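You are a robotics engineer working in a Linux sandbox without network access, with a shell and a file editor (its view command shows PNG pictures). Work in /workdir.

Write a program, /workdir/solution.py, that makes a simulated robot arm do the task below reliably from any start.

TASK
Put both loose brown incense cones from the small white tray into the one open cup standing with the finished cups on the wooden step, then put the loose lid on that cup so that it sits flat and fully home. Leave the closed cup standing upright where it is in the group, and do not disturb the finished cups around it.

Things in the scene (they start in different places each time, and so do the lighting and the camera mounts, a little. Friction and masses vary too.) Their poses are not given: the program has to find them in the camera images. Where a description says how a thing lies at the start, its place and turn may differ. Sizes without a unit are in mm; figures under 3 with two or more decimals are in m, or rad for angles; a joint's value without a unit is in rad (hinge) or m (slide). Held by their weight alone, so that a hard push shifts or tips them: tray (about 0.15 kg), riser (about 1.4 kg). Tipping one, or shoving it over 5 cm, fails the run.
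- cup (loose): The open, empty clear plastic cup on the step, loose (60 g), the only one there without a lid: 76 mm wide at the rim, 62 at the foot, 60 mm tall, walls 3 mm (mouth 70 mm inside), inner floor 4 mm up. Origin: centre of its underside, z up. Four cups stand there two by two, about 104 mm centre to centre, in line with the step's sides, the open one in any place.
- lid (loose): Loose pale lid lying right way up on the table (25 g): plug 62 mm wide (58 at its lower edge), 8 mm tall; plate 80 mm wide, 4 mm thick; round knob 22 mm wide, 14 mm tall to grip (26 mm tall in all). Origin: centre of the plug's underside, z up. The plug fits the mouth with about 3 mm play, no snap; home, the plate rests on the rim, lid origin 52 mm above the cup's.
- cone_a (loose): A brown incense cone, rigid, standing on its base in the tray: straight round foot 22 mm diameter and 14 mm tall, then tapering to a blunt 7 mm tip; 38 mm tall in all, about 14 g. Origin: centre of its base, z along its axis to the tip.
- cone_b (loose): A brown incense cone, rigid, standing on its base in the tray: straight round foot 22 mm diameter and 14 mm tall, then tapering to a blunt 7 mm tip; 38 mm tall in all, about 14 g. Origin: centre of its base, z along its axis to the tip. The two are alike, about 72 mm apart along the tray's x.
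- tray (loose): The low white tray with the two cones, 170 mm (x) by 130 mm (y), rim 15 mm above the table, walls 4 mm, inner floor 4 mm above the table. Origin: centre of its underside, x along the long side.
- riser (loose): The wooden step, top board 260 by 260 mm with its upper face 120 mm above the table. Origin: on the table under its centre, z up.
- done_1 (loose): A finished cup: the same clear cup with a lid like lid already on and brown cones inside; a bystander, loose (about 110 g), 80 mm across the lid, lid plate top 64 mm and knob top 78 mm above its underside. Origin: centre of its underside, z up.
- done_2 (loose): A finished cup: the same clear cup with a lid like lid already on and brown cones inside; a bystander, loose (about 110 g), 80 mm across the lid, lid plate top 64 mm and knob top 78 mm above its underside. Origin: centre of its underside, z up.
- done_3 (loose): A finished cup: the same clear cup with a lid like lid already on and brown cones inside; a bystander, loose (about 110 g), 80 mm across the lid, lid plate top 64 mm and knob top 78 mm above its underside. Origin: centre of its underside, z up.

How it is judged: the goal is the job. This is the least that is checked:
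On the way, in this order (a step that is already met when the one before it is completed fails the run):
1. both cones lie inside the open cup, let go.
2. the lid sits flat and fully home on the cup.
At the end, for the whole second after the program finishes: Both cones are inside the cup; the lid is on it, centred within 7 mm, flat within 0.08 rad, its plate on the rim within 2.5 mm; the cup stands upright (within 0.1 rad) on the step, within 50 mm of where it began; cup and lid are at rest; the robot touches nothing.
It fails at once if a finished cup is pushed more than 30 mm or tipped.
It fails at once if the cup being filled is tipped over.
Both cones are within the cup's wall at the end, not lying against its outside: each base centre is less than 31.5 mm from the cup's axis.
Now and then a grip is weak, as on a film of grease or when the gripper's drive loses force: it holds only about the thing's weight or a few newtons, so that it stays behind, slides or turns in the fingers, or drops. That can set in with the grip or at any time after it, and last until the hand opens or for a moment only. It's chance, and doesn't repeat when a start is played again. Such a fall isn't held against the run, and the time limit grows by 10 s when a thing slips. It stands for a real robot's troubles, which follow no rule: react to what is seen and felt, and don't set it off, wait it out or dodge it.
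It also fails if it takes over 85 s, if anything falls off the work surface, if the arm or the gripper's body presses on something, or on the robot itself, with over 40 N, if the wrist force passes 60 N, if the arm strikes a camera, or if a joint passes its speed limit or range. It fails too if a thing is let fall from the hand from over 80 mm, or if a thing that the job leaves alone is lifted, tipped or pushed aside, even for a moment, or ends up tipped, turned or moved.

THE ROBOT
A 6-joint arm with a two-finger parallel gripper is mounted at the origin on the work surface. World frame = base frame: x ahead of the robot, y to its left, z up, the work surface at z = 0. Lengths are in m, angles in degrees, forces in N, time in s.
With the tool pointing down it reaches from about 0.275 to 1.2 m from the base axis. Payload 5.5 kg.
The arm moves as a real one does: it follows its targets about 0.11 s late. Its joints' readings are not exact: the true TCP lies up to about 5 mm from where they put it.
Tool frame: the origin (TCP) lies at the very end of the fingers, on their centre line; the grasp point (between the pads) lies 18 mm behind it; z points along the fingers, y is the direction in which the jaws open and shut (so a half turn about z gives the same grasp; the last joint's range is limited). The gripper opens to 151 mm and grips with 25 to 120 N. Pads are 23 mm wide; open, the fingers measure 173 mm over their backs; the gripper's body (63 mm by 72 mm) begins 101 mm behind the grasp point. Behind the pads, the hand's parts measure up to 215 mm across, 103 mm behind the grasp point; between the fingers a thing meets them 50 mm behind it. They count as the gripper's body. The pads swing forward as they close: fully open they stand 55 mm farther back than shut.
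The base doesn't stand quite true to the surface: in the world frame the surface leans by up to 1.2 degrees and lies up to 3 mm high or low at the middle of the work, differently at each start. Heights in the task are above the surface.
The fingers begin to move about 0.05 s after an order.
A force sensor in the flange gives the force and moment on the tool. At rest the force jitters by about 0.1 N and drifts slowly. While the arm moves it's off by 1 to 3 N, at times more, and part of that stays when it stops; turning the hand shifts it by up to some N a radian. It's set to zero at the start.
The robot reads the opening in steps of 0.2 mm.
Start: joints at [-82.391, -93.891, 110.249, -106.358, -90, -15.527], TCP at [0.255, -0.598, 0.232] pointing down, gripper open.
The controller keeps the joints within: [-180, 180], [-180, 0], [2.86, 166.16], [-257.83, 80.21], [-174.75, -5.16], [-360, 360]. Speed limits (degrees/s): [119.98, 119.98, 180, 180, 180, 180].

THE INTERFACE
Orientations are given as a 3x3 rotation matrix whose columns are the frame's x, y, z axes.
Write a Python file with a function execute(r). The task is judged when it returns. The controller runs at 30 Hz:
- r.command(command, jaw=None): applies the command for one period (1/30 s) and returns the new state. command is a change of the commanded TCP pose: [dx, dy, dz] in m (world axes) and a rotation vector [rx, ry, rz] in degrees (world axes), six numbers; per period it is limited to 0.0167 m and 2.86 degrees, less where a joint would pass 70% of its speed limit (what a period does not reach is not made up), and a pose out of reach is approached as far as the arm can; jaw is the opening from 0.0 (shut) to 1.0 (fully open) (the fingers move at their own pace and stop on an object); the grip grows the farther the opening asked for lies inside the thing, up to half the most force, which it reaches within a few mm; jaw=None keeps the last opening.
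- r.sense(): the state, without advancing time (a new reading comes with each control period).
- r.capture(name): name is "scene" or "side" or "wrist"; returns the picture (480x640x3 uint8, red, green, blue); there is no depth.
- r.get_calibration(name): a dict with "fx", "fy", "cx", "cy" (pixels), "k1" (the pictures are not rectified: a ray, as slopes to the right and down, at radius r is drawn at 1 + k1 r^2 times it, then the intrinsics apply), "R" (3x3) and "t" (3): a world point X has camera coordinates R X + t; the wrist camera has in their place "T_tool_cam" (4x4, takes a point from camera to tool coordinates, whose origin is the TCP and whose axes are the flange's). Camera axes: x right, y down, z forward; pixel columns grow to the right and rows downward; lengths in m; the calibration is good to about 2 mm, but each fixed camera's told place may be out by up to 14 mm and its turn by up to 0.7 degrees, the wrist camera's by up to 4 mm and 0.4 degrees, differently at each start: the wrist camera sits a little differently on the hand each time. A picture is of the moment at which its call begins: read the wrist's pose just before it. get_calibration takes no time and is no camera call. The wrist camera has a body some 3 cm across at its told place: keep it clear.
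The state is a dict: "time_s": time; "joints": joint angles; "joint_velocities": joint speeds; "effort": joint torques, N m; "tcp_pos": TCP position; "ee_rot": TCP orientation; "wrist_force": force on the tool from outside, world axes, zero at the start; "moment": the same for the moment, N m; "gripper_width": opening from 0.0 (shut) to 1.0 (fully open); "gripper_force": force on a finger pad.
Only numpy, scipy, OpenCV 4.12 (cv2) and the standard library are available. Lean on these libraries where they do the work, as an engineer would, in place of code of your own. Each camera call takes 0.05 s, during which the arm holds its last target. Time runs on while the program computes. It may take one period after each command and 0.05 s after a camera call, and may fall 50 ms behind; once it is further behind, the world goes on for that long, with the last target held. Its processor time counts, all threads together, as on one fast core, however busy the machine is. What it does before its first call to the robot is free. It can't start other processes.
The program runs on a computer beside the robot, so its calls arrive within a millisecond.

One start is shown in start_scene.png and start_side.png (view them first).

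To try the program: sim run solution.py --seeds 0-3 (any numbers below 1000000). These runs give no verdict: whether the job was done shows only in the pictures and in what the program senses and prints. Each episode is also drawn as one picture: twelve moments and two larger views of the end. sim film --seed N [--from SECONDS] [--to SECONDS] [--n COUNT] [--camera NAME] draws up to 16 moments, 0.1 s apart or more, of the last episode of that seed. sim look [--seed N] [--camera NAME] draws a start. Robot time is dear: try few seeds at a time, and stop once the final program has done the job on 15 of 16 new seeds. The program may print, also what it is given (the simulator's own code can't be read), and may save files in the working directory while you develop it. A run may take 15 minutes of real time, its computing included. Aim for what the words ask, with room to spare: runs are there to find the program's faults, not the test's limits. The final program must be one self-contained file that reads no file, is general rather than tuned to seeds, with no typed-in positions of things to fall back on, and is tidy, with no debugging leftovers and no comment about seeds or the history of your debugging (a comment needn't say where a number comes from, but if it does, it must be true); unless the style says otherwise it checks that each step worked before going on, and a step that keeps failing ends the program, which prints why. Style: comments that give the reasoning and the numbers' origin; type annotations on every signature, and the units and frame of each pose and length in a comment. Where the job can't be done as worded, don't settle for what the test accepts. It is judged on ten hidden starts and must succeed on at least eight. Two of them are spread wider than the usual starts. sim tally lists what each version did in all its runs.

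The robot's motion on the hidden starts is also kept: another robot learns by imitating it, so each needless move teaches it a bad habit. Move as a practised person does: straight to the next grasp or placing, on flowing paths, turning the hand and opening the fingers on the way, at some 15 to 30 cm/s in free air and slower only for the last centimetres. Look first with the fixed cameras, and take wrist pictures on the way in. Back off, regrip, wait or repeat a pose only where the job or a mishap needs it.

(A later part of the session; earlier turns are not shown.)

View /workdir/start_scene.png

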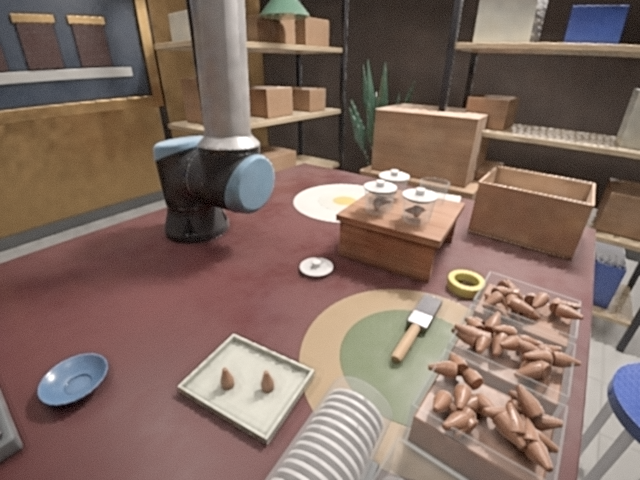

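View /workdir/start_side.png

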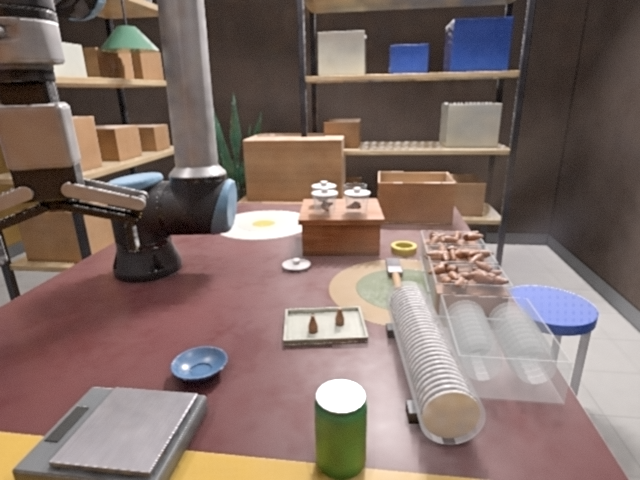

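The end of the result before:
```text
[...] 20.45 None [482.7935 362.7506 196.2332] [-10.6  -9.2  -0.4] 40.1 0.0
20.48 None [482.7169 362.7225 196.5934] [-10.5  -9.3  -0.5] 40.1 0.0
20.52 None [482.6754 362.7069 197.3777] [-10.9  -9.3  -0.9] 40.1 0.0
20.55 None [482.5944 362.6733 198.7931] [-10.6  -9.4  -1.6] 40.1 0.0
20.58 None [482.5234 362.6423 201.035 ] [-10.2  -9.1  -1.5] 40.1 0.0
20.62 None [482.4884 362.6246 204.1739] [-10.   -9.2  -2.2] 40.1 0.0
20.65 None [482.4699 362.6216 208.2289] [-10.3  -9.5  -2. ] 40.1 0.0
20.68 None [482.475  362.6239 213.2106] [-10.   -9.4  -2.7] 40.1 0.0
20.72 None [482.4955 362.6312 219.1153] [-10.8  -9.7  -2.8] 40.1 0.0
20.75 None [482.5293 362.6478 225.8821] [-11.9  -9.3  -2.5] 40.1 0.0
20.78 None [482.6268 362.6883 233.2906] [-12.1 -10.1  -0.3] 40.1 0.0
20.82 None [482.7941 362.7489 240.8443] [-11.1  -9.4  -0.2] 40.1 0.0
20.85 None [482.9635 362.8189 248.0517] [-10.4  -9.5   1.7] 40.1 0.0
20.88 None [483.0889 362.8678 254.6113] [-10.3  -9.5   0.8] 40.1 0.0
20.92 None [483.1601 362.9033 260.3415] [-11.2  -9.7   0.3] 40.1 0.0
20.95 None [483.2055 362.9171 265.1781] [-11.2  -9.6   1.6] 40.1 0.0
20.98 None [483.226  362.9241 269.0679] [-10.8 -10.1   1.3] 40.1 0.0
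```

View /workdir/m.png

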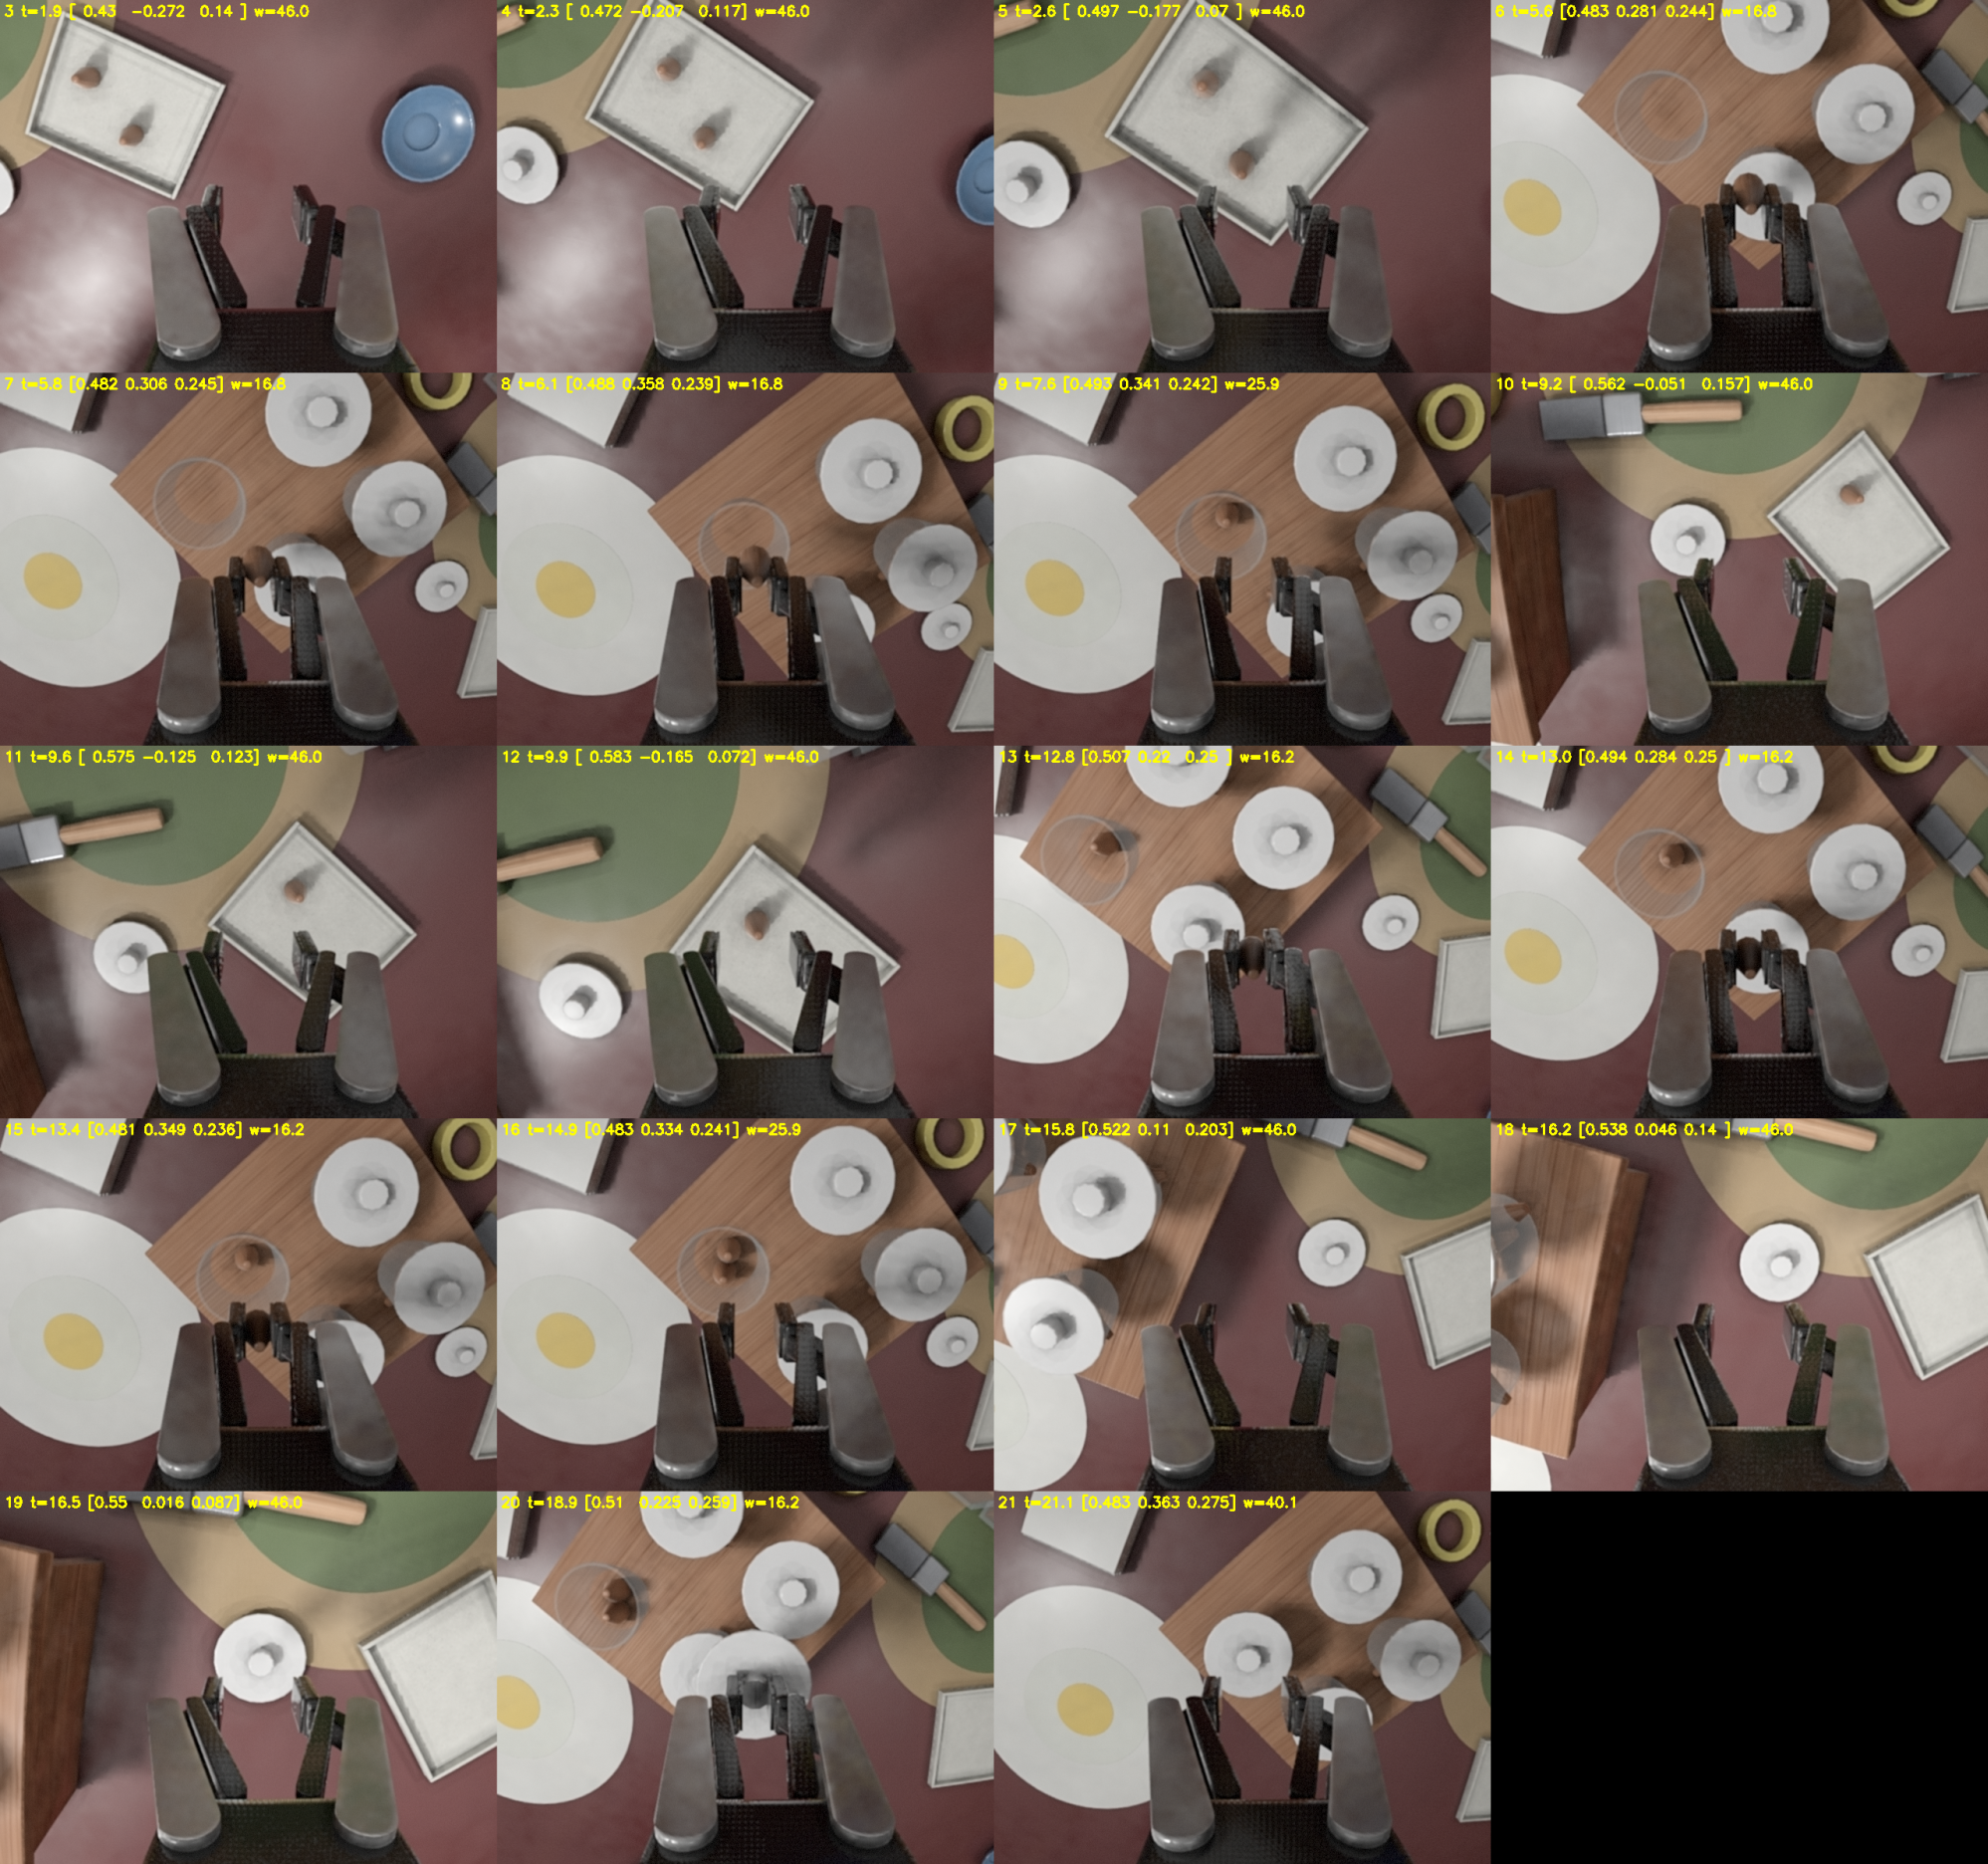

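```bash
cd /workdir; cat > dev_touch.py <<'E'
import sys; sys.path.insert(0,'/workdir')
import numpy as np, solution as S, dev
g=S.Job.grip
def grip(self):
    a=self.arm; a.wait(5); t0=a.target.copy(); b=a.state['wrist_force'][2]
    for _ in range(70):
        z=a.tcp[2]; a.step(a.target-[0,0,.0003,0])
        if a.state['wrist_force'][2]-b>2: break
    print('TOUCH surface %.1f (aim tcp %.1f) at'%((z+a.tcp[2])*500+3.4,t0[2]*1e3),a.tcp.round(3))
    a.step(t0); a.wait(6); g(self)
S.Job.grip=grip
def execute(r): dev.execute(r)
E
sim run dev_touch.py --seeds 0-4 | cut -c1-420
```

```text
seed 0: ran (25.9 s, 0.07 s of it while the program computed)
  peaks (forces smoothed over 0.04 s; joint_speed as a share of its limit): {'wrist_N': 15.06, 'joint_speed': 0.26}
  printed:
    hand [ 1.9 -1.7  2.2 -4.6 -1.5 -2.2] 0.8717948717948718
    survey tray 0.58 cones 0.26 0.23 lid 0.74 group 3.67/2.90 [[0.495, -0.164, 0.004], [0.567, -0.158, 0.004]] [0.535 0.029 0.012] [0.473 0.419 0.18 ]
      blobs [0.16, 0.14, 0.06, 0.01]
       fit 0.96 [ 505.4 -173.5    3.1    1.7] [ 505.4 -173.5    3.1    1.7]
       fit 1.00 [ 575.5 -167.4    3.4    1.7] [ 575.5 -167.4    3.4    1.7]
       fit 0.95 [ 505.9 -173.6    1.9    1.5] [ 505.7 -173.4    2.1    1.5]
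       fit 0.87 [ 576.  -167.7    1.7    1.7] [ 575.7 -167.9    4.1    1.8]
       fit 0.98 [ 506.  -173.2    2.8    1.4] [ 505.5 -173.1    1.2    1.3]
       fit 0.97 [ 576.3 -167.1    1.8    1. ] [ 576.2 -167.     0.9    1.2]
    TOUCH surface 5.7 (aim tcp 5.7) at [ 0.499 -0.171  0.002]
    gripped 17.0 60.6237840349786 4.3
      rims [0.7, 0.12, 0.11]
      rim 0.70
       fit 1.00 [483.2 362.9 185.1   0.3] [483.2 362.9 185.1   0.3]
      rim 0.78
       fit 1.00 [483.4 363.  185.3   0.2] [483.3 362.9 185.2   0.3]
      rim 0.47
       fit 0.58 [483.7 363.  186.3   0.2] [483.6 362.9 185.8   0.2]
    release 16.8 7.6833
      rim 0.62
       fit 0.76 [483.5 363.  185.4   0.1] [483.5 362.9 185.5   0.2]
       fit 1.00 [ 577.5 -168.5    3.9    1.4] [ 577.  -168.2    4.     1.5]
       fit 0.97 [ 576.6 -168.1    2.2    1.3] [ 577.1 -168.     4.3    1.4]
       fit 0.93 [ 576.6 -167.6    2.6    1.5] [ 577.4 -167.8    5.1    1.6]
    TOUCH surface 5.7 (aim tcp 9.6) at [ 0.584 -0.17   0.002]
    gripped 16.2 61.01254440251978 12.9167
      rim 0.51
       fit 0.83 [482.9 362.8 185.    0.3] [483.1 362.8 185.1   0.3]
      rim 0.70
       fit 0.99 [483.2 363.  184.9   0.3] [483.2 362.9 184.9   0.3]
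      rim 0.47
       fit 0.62 [483.6 363.1 185.8   0.2] [483.4 363.  185.2   0.2]
    release 16.2 16.2667
      rim 0.63
       fit 0.77 [483.3 362.9 185.4   0.2] [483.4 362.9 185.4   0.2]
      lid 0.91
       fit 1.00 [550.6  11.9  18.1  -0.1] [550.4  11.6  17.1  -0.2]
      lid 0.84
       fit 0.92 [550.3  11.5  17.8  -0.2] [550.3  11.5  17.2  -0.2]
      lid 0.72
       fit 0.80 [550.2  11.3  17.   -0.1] [550.   11.3  16.4  -0.3]
    TOUCH surface 15.6 (aim tcp 18.9) at [0.55  0.011 0.012]
    gripped 16.4 60.86611568927765 20.8333
      rim 0.49
       fit 0.85 [482.4 362.9 184.3   0.3] [482.8 362.8 184.8   0.2]
      seat 12.1 -0.1;  seat 11.3 14.4;  lid 0.71
       fit 0.81 [483.5 362.8 192.4  -0. ] [483.4 362.8 192.3  -0. ]
    rec 1
seed 1: ran (25.13 s, 0.1 s of it while the program computed)
  peaks (forces smoothed over 0.04 s; joint_speed as a share of its limit): {'wrist_N': 14.91, 'joint_speed': 0.27}
  printed:
    hand [ 1.5  2.9  1.8 -0.8 -3.8  1.7] 0.9487179487179487
    survey tray 0.64 cones 0.30 0.29 lid 0.90 group 4.29/3.45 [[0.542, -0.144, 0.004], [0.602, -0.126, 0.004]] [ 0.595 -0.379  0.012] [0.473 0.156 0.18 ]
      blobs [0.18, 0.17, 0.06, 0.04]
       fit 1.00 [ 532.6 -141.4    3.7    1.6] [ 532.6 -141.4    3.7    1.6]
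       fit 1.00 [ 592.  -122.1    4.5    2. ] [ 592.  -122.1    4.5    2. ]
       fit 1.00 [ 532.6 -140.9    2.1    1.5] [ 532.6 -140.9    2.4    1.5]
       fit 0.95 [ 592.7 -120.9    1.7    1.6] [ 592.5 -120.7    1.3    1.7]
       fit 0.95 [ 533.1 -140.5    2.6    1.6] [ 532.4 -140.3    0.2    1.5]
       fit 0.85 [ 593.4 -121.5    1.8    2. ] [ 593.  -120.6   -0.1    1.5]
    TOUCH surface 4.4 (aim tcp 4.7) at [ 0.526 -0.139  0.001]
    gripped 16.8 60.72026344947517 4.5333
      rims [0.43, 0.13, 0.11]
      rim 0.43
       fit 0.83 [439.1 148.8 179.6   0.2] [439.1 148.8 179.7   0.2]
      rim 0.42
       fit 0.55 [439.7 148.5 180.9   0.3] [439.4 148.7 180.1   0.3]
      rim 0.42
       fit 0.53 [439.9 149.  180.9   0.2] [439.6 148.9 180.    0.2]
    release 16.6 7.25
      rim 0.53
       fit 0.66 [439.6 149.  180.3   0.2] [439.5 148.9 180.    0.2]
       fit 0.92 [ 593.8 -120.2    2.7    1.6] [ 593.1 -120.8   -0.5    1.5]
       fit 0.90 [ 593.8 -120.3    1.3    1.6] [ 593.1 -120.6   -1.5    1.5]
       fit 1.00 [ 593.6 -120.1    1.5    1.6] [ 593.5 -120.2    1.3    1.6]
    TOUCH surface 3.1 (aim tcp 5.8) at [ 0.6   -0.122 -0.   ]
    gripped 16.4 61.08539018081501 11.65
      rim 0.48
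       fit 0.84 [439.1 148.9 179.7   0.2] [439.3 148.9 179.9   0.2]
      rim 0.44
       fit 0.60 [439.4 148.7 180.    0.3] [439.3 148.8 179.9   0.3]
      rim 0.44
       fit 0.57 [439.6 149.1 180.3   0.2] [439.4 149.  179.8   0.2]
    release 16.4 14.4
      rim 0.61
       fit 0.69 [439.5 148.9 180.4   0.2] [439.5 148.9 180.1   0.2]
      lid 0.90
       fit 1.00 [ 584.9 -378.8   13.2   -0.2] [ 584.9 -378.8   13.2   -0.2]
      lid 0.90
       fit 1.00 [ 585.2 -378.9   13.5   -0.2] [ 584.9 -379.    12.4   -0.3]
      lid 0.74
       fit 0.83 [ 585.4 -379.1   13.2   -0. ] [ 585.  -379.    11.8   -0.4]
    TOUCH surface 11.9 (aim tcp 14.3) at [ 0.585 -0.379  0.008]
    gripped 16.4 61.351795345544815 19.4667
      rim 0.59
       fit 0.91 [438.7 149.  179.    0.3] [439.1 148.8 179.5   0.2]
      seat 12.2 0.0;  seat 11.4 0.4;  seat 10.7 0.3;  seat 10.1 6.3;  lid 0.72
       fit 0.80 [439.1 148.4 185.9  -0.2] [439.1 148.4 185.8  -0.2]
    rec 2
seed 2: ran (28.65 s, 0.12 s of it while the program computed)
  peaks (forces smoothed over 0.04 s; joint_speed as a share of its limit): {'wrist_N': 15.15, 'joint_speed': 0.35}
  printed:
    hand [ 2.   0.2  0.9  5.7  1.4 -2.6] 0.8717948717948718
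    survey tray 0.84 cones 0.36 0.36 lid 0.86 group 3.86/2.87 [[0.451, -0.393, 0.004], [0.395, -0.375, 0.004]] [0.535 0.05  0.012] [0.385 0.433 0.18 ]
      blobs [0.18, 0.12, 0.04, 0.01]
       few edges 0.5094339622641509
       fit 1.00 [ 439.3 -403.7    3.8    2.1] [ 439.3 -403.7    3.8    2.1]
       fit 1.00 [ 383.9 -385.1    2.2    1.7] [ 383.9 -385.1    2.2    1.7]
       fit 1.00 [ 440.5 -402.7    2.2    2. ] [ 440.6 -401.3   -3.4    1.8]
       fit 0.98 [ 384.6 -384.9    2.     1.7] [ 383.3 -383.6   -4.1    1.4]
       fit 0.90 [ 440.8 -402.1    1.6    1.5] [ 440.7 -401.5   -3.     1.5]
    TOUCH surface -1.3 (aim tcp 0.4) at [ 0.379 -0.379 -0.005]
    gripped 16.6 60.81776496808743 3.75
      rims [0.61, 0.12, 0.11]
      rim 0.61
       fit 0.74 [413.4 426.6 183.1   0.1] [413.4 426.6 183.3   0.1]
      rim 0.77
       fit 0.95 [414.  426.6 183.3   0.1] [413.9 426.6 183.6   0. ]
      rim 0.47
       fit 0.59 [413.6 426.1 182.4   0.2] [413.8 426.4 183.7   0.1]
    release 16.6 8.0333
      rim 0.63
       fit 0.75 [413.5 424.7 182.8   0.1] [413.8 425.6 184.6   0.2]
       fit 0.98 [ 442.5 -401.9    3.     1.7] [ 441.3 -402.7   -0.8    1.6]
       fit 0.97 [ 443.  -402.9    1.6    1.8] [ 441.5 -402.8   -1.7    1.4]
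       fit 1.00 [ 442.7 -403.     1.4    1.9] [ 442.  -402.7   -1.     1.7]
    TOUCH surface -1.4 (aim tcp 3.5) at [ 0.447 -0.407 -0.005]
    gripped 16.2 61.15572807086437 14.4
      rim 0.78
       fit 0.92 [413.3 426.5 183.2   0. ] [413.8 425.9 184.8   0.1]
      rim 0.76
       fit 0.96 [413.4 426.7 182.7   0.1] [413.5 426.4 183.5   0.1]
      rim 0.50
       fit 0.67 [413.4 426.  182.7   0.3] [413.5 426.3 183.7   0.2]
    release 15.9 18.7167
      rim 0.63
       fit 0.77 [413.7 424.8 183.5   0.1] [413.8 425.5 184.8   0.1]
      lid 0.92
       fit 1.00 [541.3  40.6  14.1  -0.3] [541.3  40.6  14.1  -0.3]
      lid 0.84
       fit 0.89 [541.7  40.5  16.   -0.1] [541.1  40.1  13.   -0.5]
      lid 0.73
       fit 0.78 [541.3  40.4  14.2   0.1] [541.2  40.4  13.7  -0.2]
    TOUCH surface 13.2 (aim tcp 16.2) at [0.541 0.04  0.01 ]
    gripped 16.4 60.84668308496475 23.3833
      rim 0.76
       fit 0.92 [413.  426.4 183.   -0. ] [413.7 425.8 184.9   0. ]
      seat 12.1 0.3;  seat 11.3 -0.2;  seat 10.6 0.0;  seat 10.0 0.4;  seat 9.5 7.5;  lid 0.74
       fit 0.80 [413.6 425.7 190.3  -0. ] [413.6 425.7 190.3  -0. ]
    rec 4
seed 3: ran (25.9 s, 0.07 s of it while the program computed)
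  peaks (forces smoothed over 0.04 s; joint_speed as a share of its limit): {'wrist_N': 15.02, 'joint_speed': 0.28}
  printed:
    hand [-1.1  0.1  2.8 -0.3  0.9 -0.2] 0.9358974358974359
    survey tray 0.76 cones 0.33 0.32 lid 0.92 group 4.51/3.28 [[0.537, -0.114, 0.004], [0.607, -0.12, 0.004]] [ 0.601 -0.319  0.012] [0.437 0.203 0.18 ]
      blobs [0.15, 0.14, 0.05, 0.03]
       fit 0.94 [ 531.2 -114.9    3.9    1.8] [ 531.2 -114.9    3.9    1.8]
       fit 0.96 [ 602.  -120.9    3.3    1.8] [ 602.  -120.9    3.3    1.8]
       fit 0.92 [ 531.7 -114.1    1.9    1.2] [ 531.2 -113.5   -0.4    1.3]
       fit 0.90 [ 602.1 -120.8    2.3    1. ] [ 601.9 -121.3    4.     1.4]
       fit 0.93 [ 531.3 -113.5    1.4    0.8] [ 530.9 -113.5    0.1    0.9]
       fit 0.89 [ 602.4 -120.5    2.3    0.4] [ 602.3 -120.4    0.9    0.8]
    TOUCH surface 2.5 (aim tcp 4.6) at [ 0.525 -0.112 -0.001]
    gripped 16.6 60.6951532617677 4.7333
      rims [0.49, 0.15, 0.14]
      rim 0.49
       fit 1.00 [441.9 229.9 175.6   0.1] [441.9 229.9 175.6   0.1]
      rim 0.64
       fit 0.77 [442.5 229.9 175.6   0.2] [442.4 229.8 175.9   0.1]
      rim 0.43
       fit 0.52 [442.6 229.9 176.1   0.2] [442.5 229.8 175.8   0.2]
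    release 15.9 7.5833
      rim 0.53
       fit 0.64 [442.7 229.9 176.6   0.1] [442.6 229.9 176.1   0.1]
       fit 0.92 [ 604.1 -119.8    2.8    1.8] [ 602.9 -120.7    0.2    1.1]
       fit 0.92 [ 603.5 -120.3    2.1    1.1] [ 603.  -120.5   -0.2    1.1]
       fit 0.96 [ 603.1 -120.2    1.2    1.3] [ 603.5 -120.3    2.3    1.3]
    TOUCH surface 4.3 (aim tcp 6.8) at [ 0.61  -0.122  0.001]
    gripped 16.6 60.99125803972129 12.15
      rim 0.78
       fit 0.99 [441.9 230.2 175.2   0.1] [442.4 229.9 175.9   0.1]
      rim 0.58
       fit 0.70 [442.5 230.  175.4   0.1] [442.5 229.9 175.9   0.1]
      rim 0.48
       fit 0.56 [442.8 229.8 176.6   0.2] [442.7 229.8 176.3   0.2]
    release 21.5 15.0667
      rim 0.60
       fit 0.74 [442.7 229.7 176.5   0.2] [442.7 229.8 176.5   0.2]
      lid 0.92
       fit 1.00 [ 596.2 -323.2   14.3   -0. ] [ 596.2 -323.2   14.3   -0.1]
      lid 0.92
       fit 1.00 [ 596.3 -324.1   13.8   -0. ] [ 595.7 -324.3   10.6   -0.5]
      lid 0.73
       fit 0.80 [ 596.1 -324.5   12.5    0.2] [ 595.6 -324.3   10.2   -0.4]
    TOUCH surface 10.9 (aim tcp 12.7) at [ 0.596 -0.324  0.007]
    gripped 16.6 61.23010754585266 20.1667
      rim 0.83
       fit 0.98 [442.1 229.9 175.3   0. ] [442.4 229.7 176.    0.1]
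      seat 12.1 0.1;  seat 11.3 0.3;  seat 10.7 2.1;  seat 10.2 8.4;  lid 0.72
       fit 0.79 [442.8 230.  182.9  -0.1] [442.8 230.  182.8  -0.1]
    rec 3
seed 4: ran (26.17 s, 0.07 s of it while the program computed)
  peaks (forces smoothed over 0.04 s; joint_speed as a share of its limit): {'wrist_N': 14.7, 'joint_speed': 0.29}
  printed:
    hand [-1.3  0.4 -1.7 -2.1 -0.3  4.1] 0.9487179487179487
    survey tray 0.69 cones 0.29 0.29 lid 0.85 group 4.21/3.16 [[0.429, -0.151, 0.004], [0.481, -0.121, 0.004]] [0.49  0.026 0.012] [0.492 0.468 0.18 ]
      blobs [0.18, 0.16, 0.03, 0.0]
       fit 1.00 [ 445.9 -162.8    3.3    1.3] [ 445.9 -162.8    3.4    1.3]
       fit 1.00 [ 494.8 -133.2    3.5    1.5] [ 494.8 -133.2    3.5    1.5]
       fit 0.97 [ 446.1 -163.8    1.9    1.3] [ 446.3 -164.     5.3    1.4]
       fit 0.92 [ 495.  -133.2    1.7    1.3] [ 494.9 -133.8    4.3    1.5]
       fit 0.98 [ 445.9 -163.5    2.8    1.2] [ 446.2 -163.7    4.     1.3]
       fit 0.90 [ 495.1 -133.4    1.     1.4] [ 495.1 -133.5    2.8    1.4]
    TOUCH surface 9.1 (aim tcp 8.5) at [ 0.44  -0.162  0.006]
    gripped 17.0 60.76257339635049 4.175
      rims [0.58, 0.12, 0.12]
      rim 0.58
       fit 0.85 [474.8 424.8 180.2   0.1] [474.8 424.7 180.2   0.1]
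      rim 0.67
       fit 0.86 [475.  424.9 180.7   0.1] [474.9 424.9 180.3   0.1]
      rim 0.51
       fit 0.55 [474.9 425.1 180.8   0.1] [474.8 425.  180.1   0.1]
    release 16.8 7.725
      rim 0.63
       fit 0.73 [475.  425.1 180.6   0. ] [474.9 425.  180.3   0. ]
       fit 0.96 [ 495.8 -135.5    3.     1.5] [ 495.9 -134.8    5.2    1.6]
       fit 0.98 [ 495.6 -134.6    2.5    1.4] [ 496.1 -134.5    4.8    1.6]
       fit 0.98 [ 495.1 -133.9    2.2    1.3] [ 496.5 -134.1    6.5    1.6]
    TOUCH surface 8.3 (aim tcp 11.0) at [ 0.503 -0.136  0.005]
    gripped 16.4 60.96547704197292 12.8917
      rim 0.59
       fit 0.84 [474.6 424.8 179.2   0.2] [474.6 424.9 179.3   0.1]
      rim 0.71
       fit 0.86 [475.  424.9 180.4   0.1] [474.8 424.9 179.7   0.1]
      rim 0.52
       fit 0.62 [474.9 425.2 180.3  -0. ] [474.8 425.  179.4   0. ]
    release 16.4 16.3083
      rim 0.63
       fit 0.76 [474.9 425.  180.5   0. ] [474.8 425.  180.    0. ]
      lid 0.90
       fit 0.93 [507.8  10.   16.5  -0.4] [507.7   9.8  16.   -0.4]
      lid 0.78
       fit 0.85 [507.6  10.   16.6  -0.3] [507.7  10.1  16.9  -0.3]
      lid 0.72
       fit 0.78 [507.6  10.   16.   -0.2] [507.7  10.   16.4  -0.2]
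    TOUCH surface 15.6 (aim tcp 18.9) at [0.508 0.01  0.012]
    gripped 16.2 60.94516485929489 21.0083
      rim 0.62
       fit 0.84 [474.6 424.8 179.3   0.1] [474.6 424.8 179.3   0.1]
      seat 12.1 4.7;  lid 0.67
       fit 0.79 [474.9 424.  185.4  -0.2] [474.9 423.9 185.3  -0.2]
    rec 5
seed 0 drawn, picture: /workdir/pics/film_23_0.png
seed 1 drawn, picture: /workdir/pics/film_23_1.png
seed 2 drawn, picture: /workdir/pics/film_23_2.png
seed 3 drawn, picture: /workdir/pics/film_23_3.png
seed 4 drawn, picture: /workdir/pics/film_23_4.png
5 run
```

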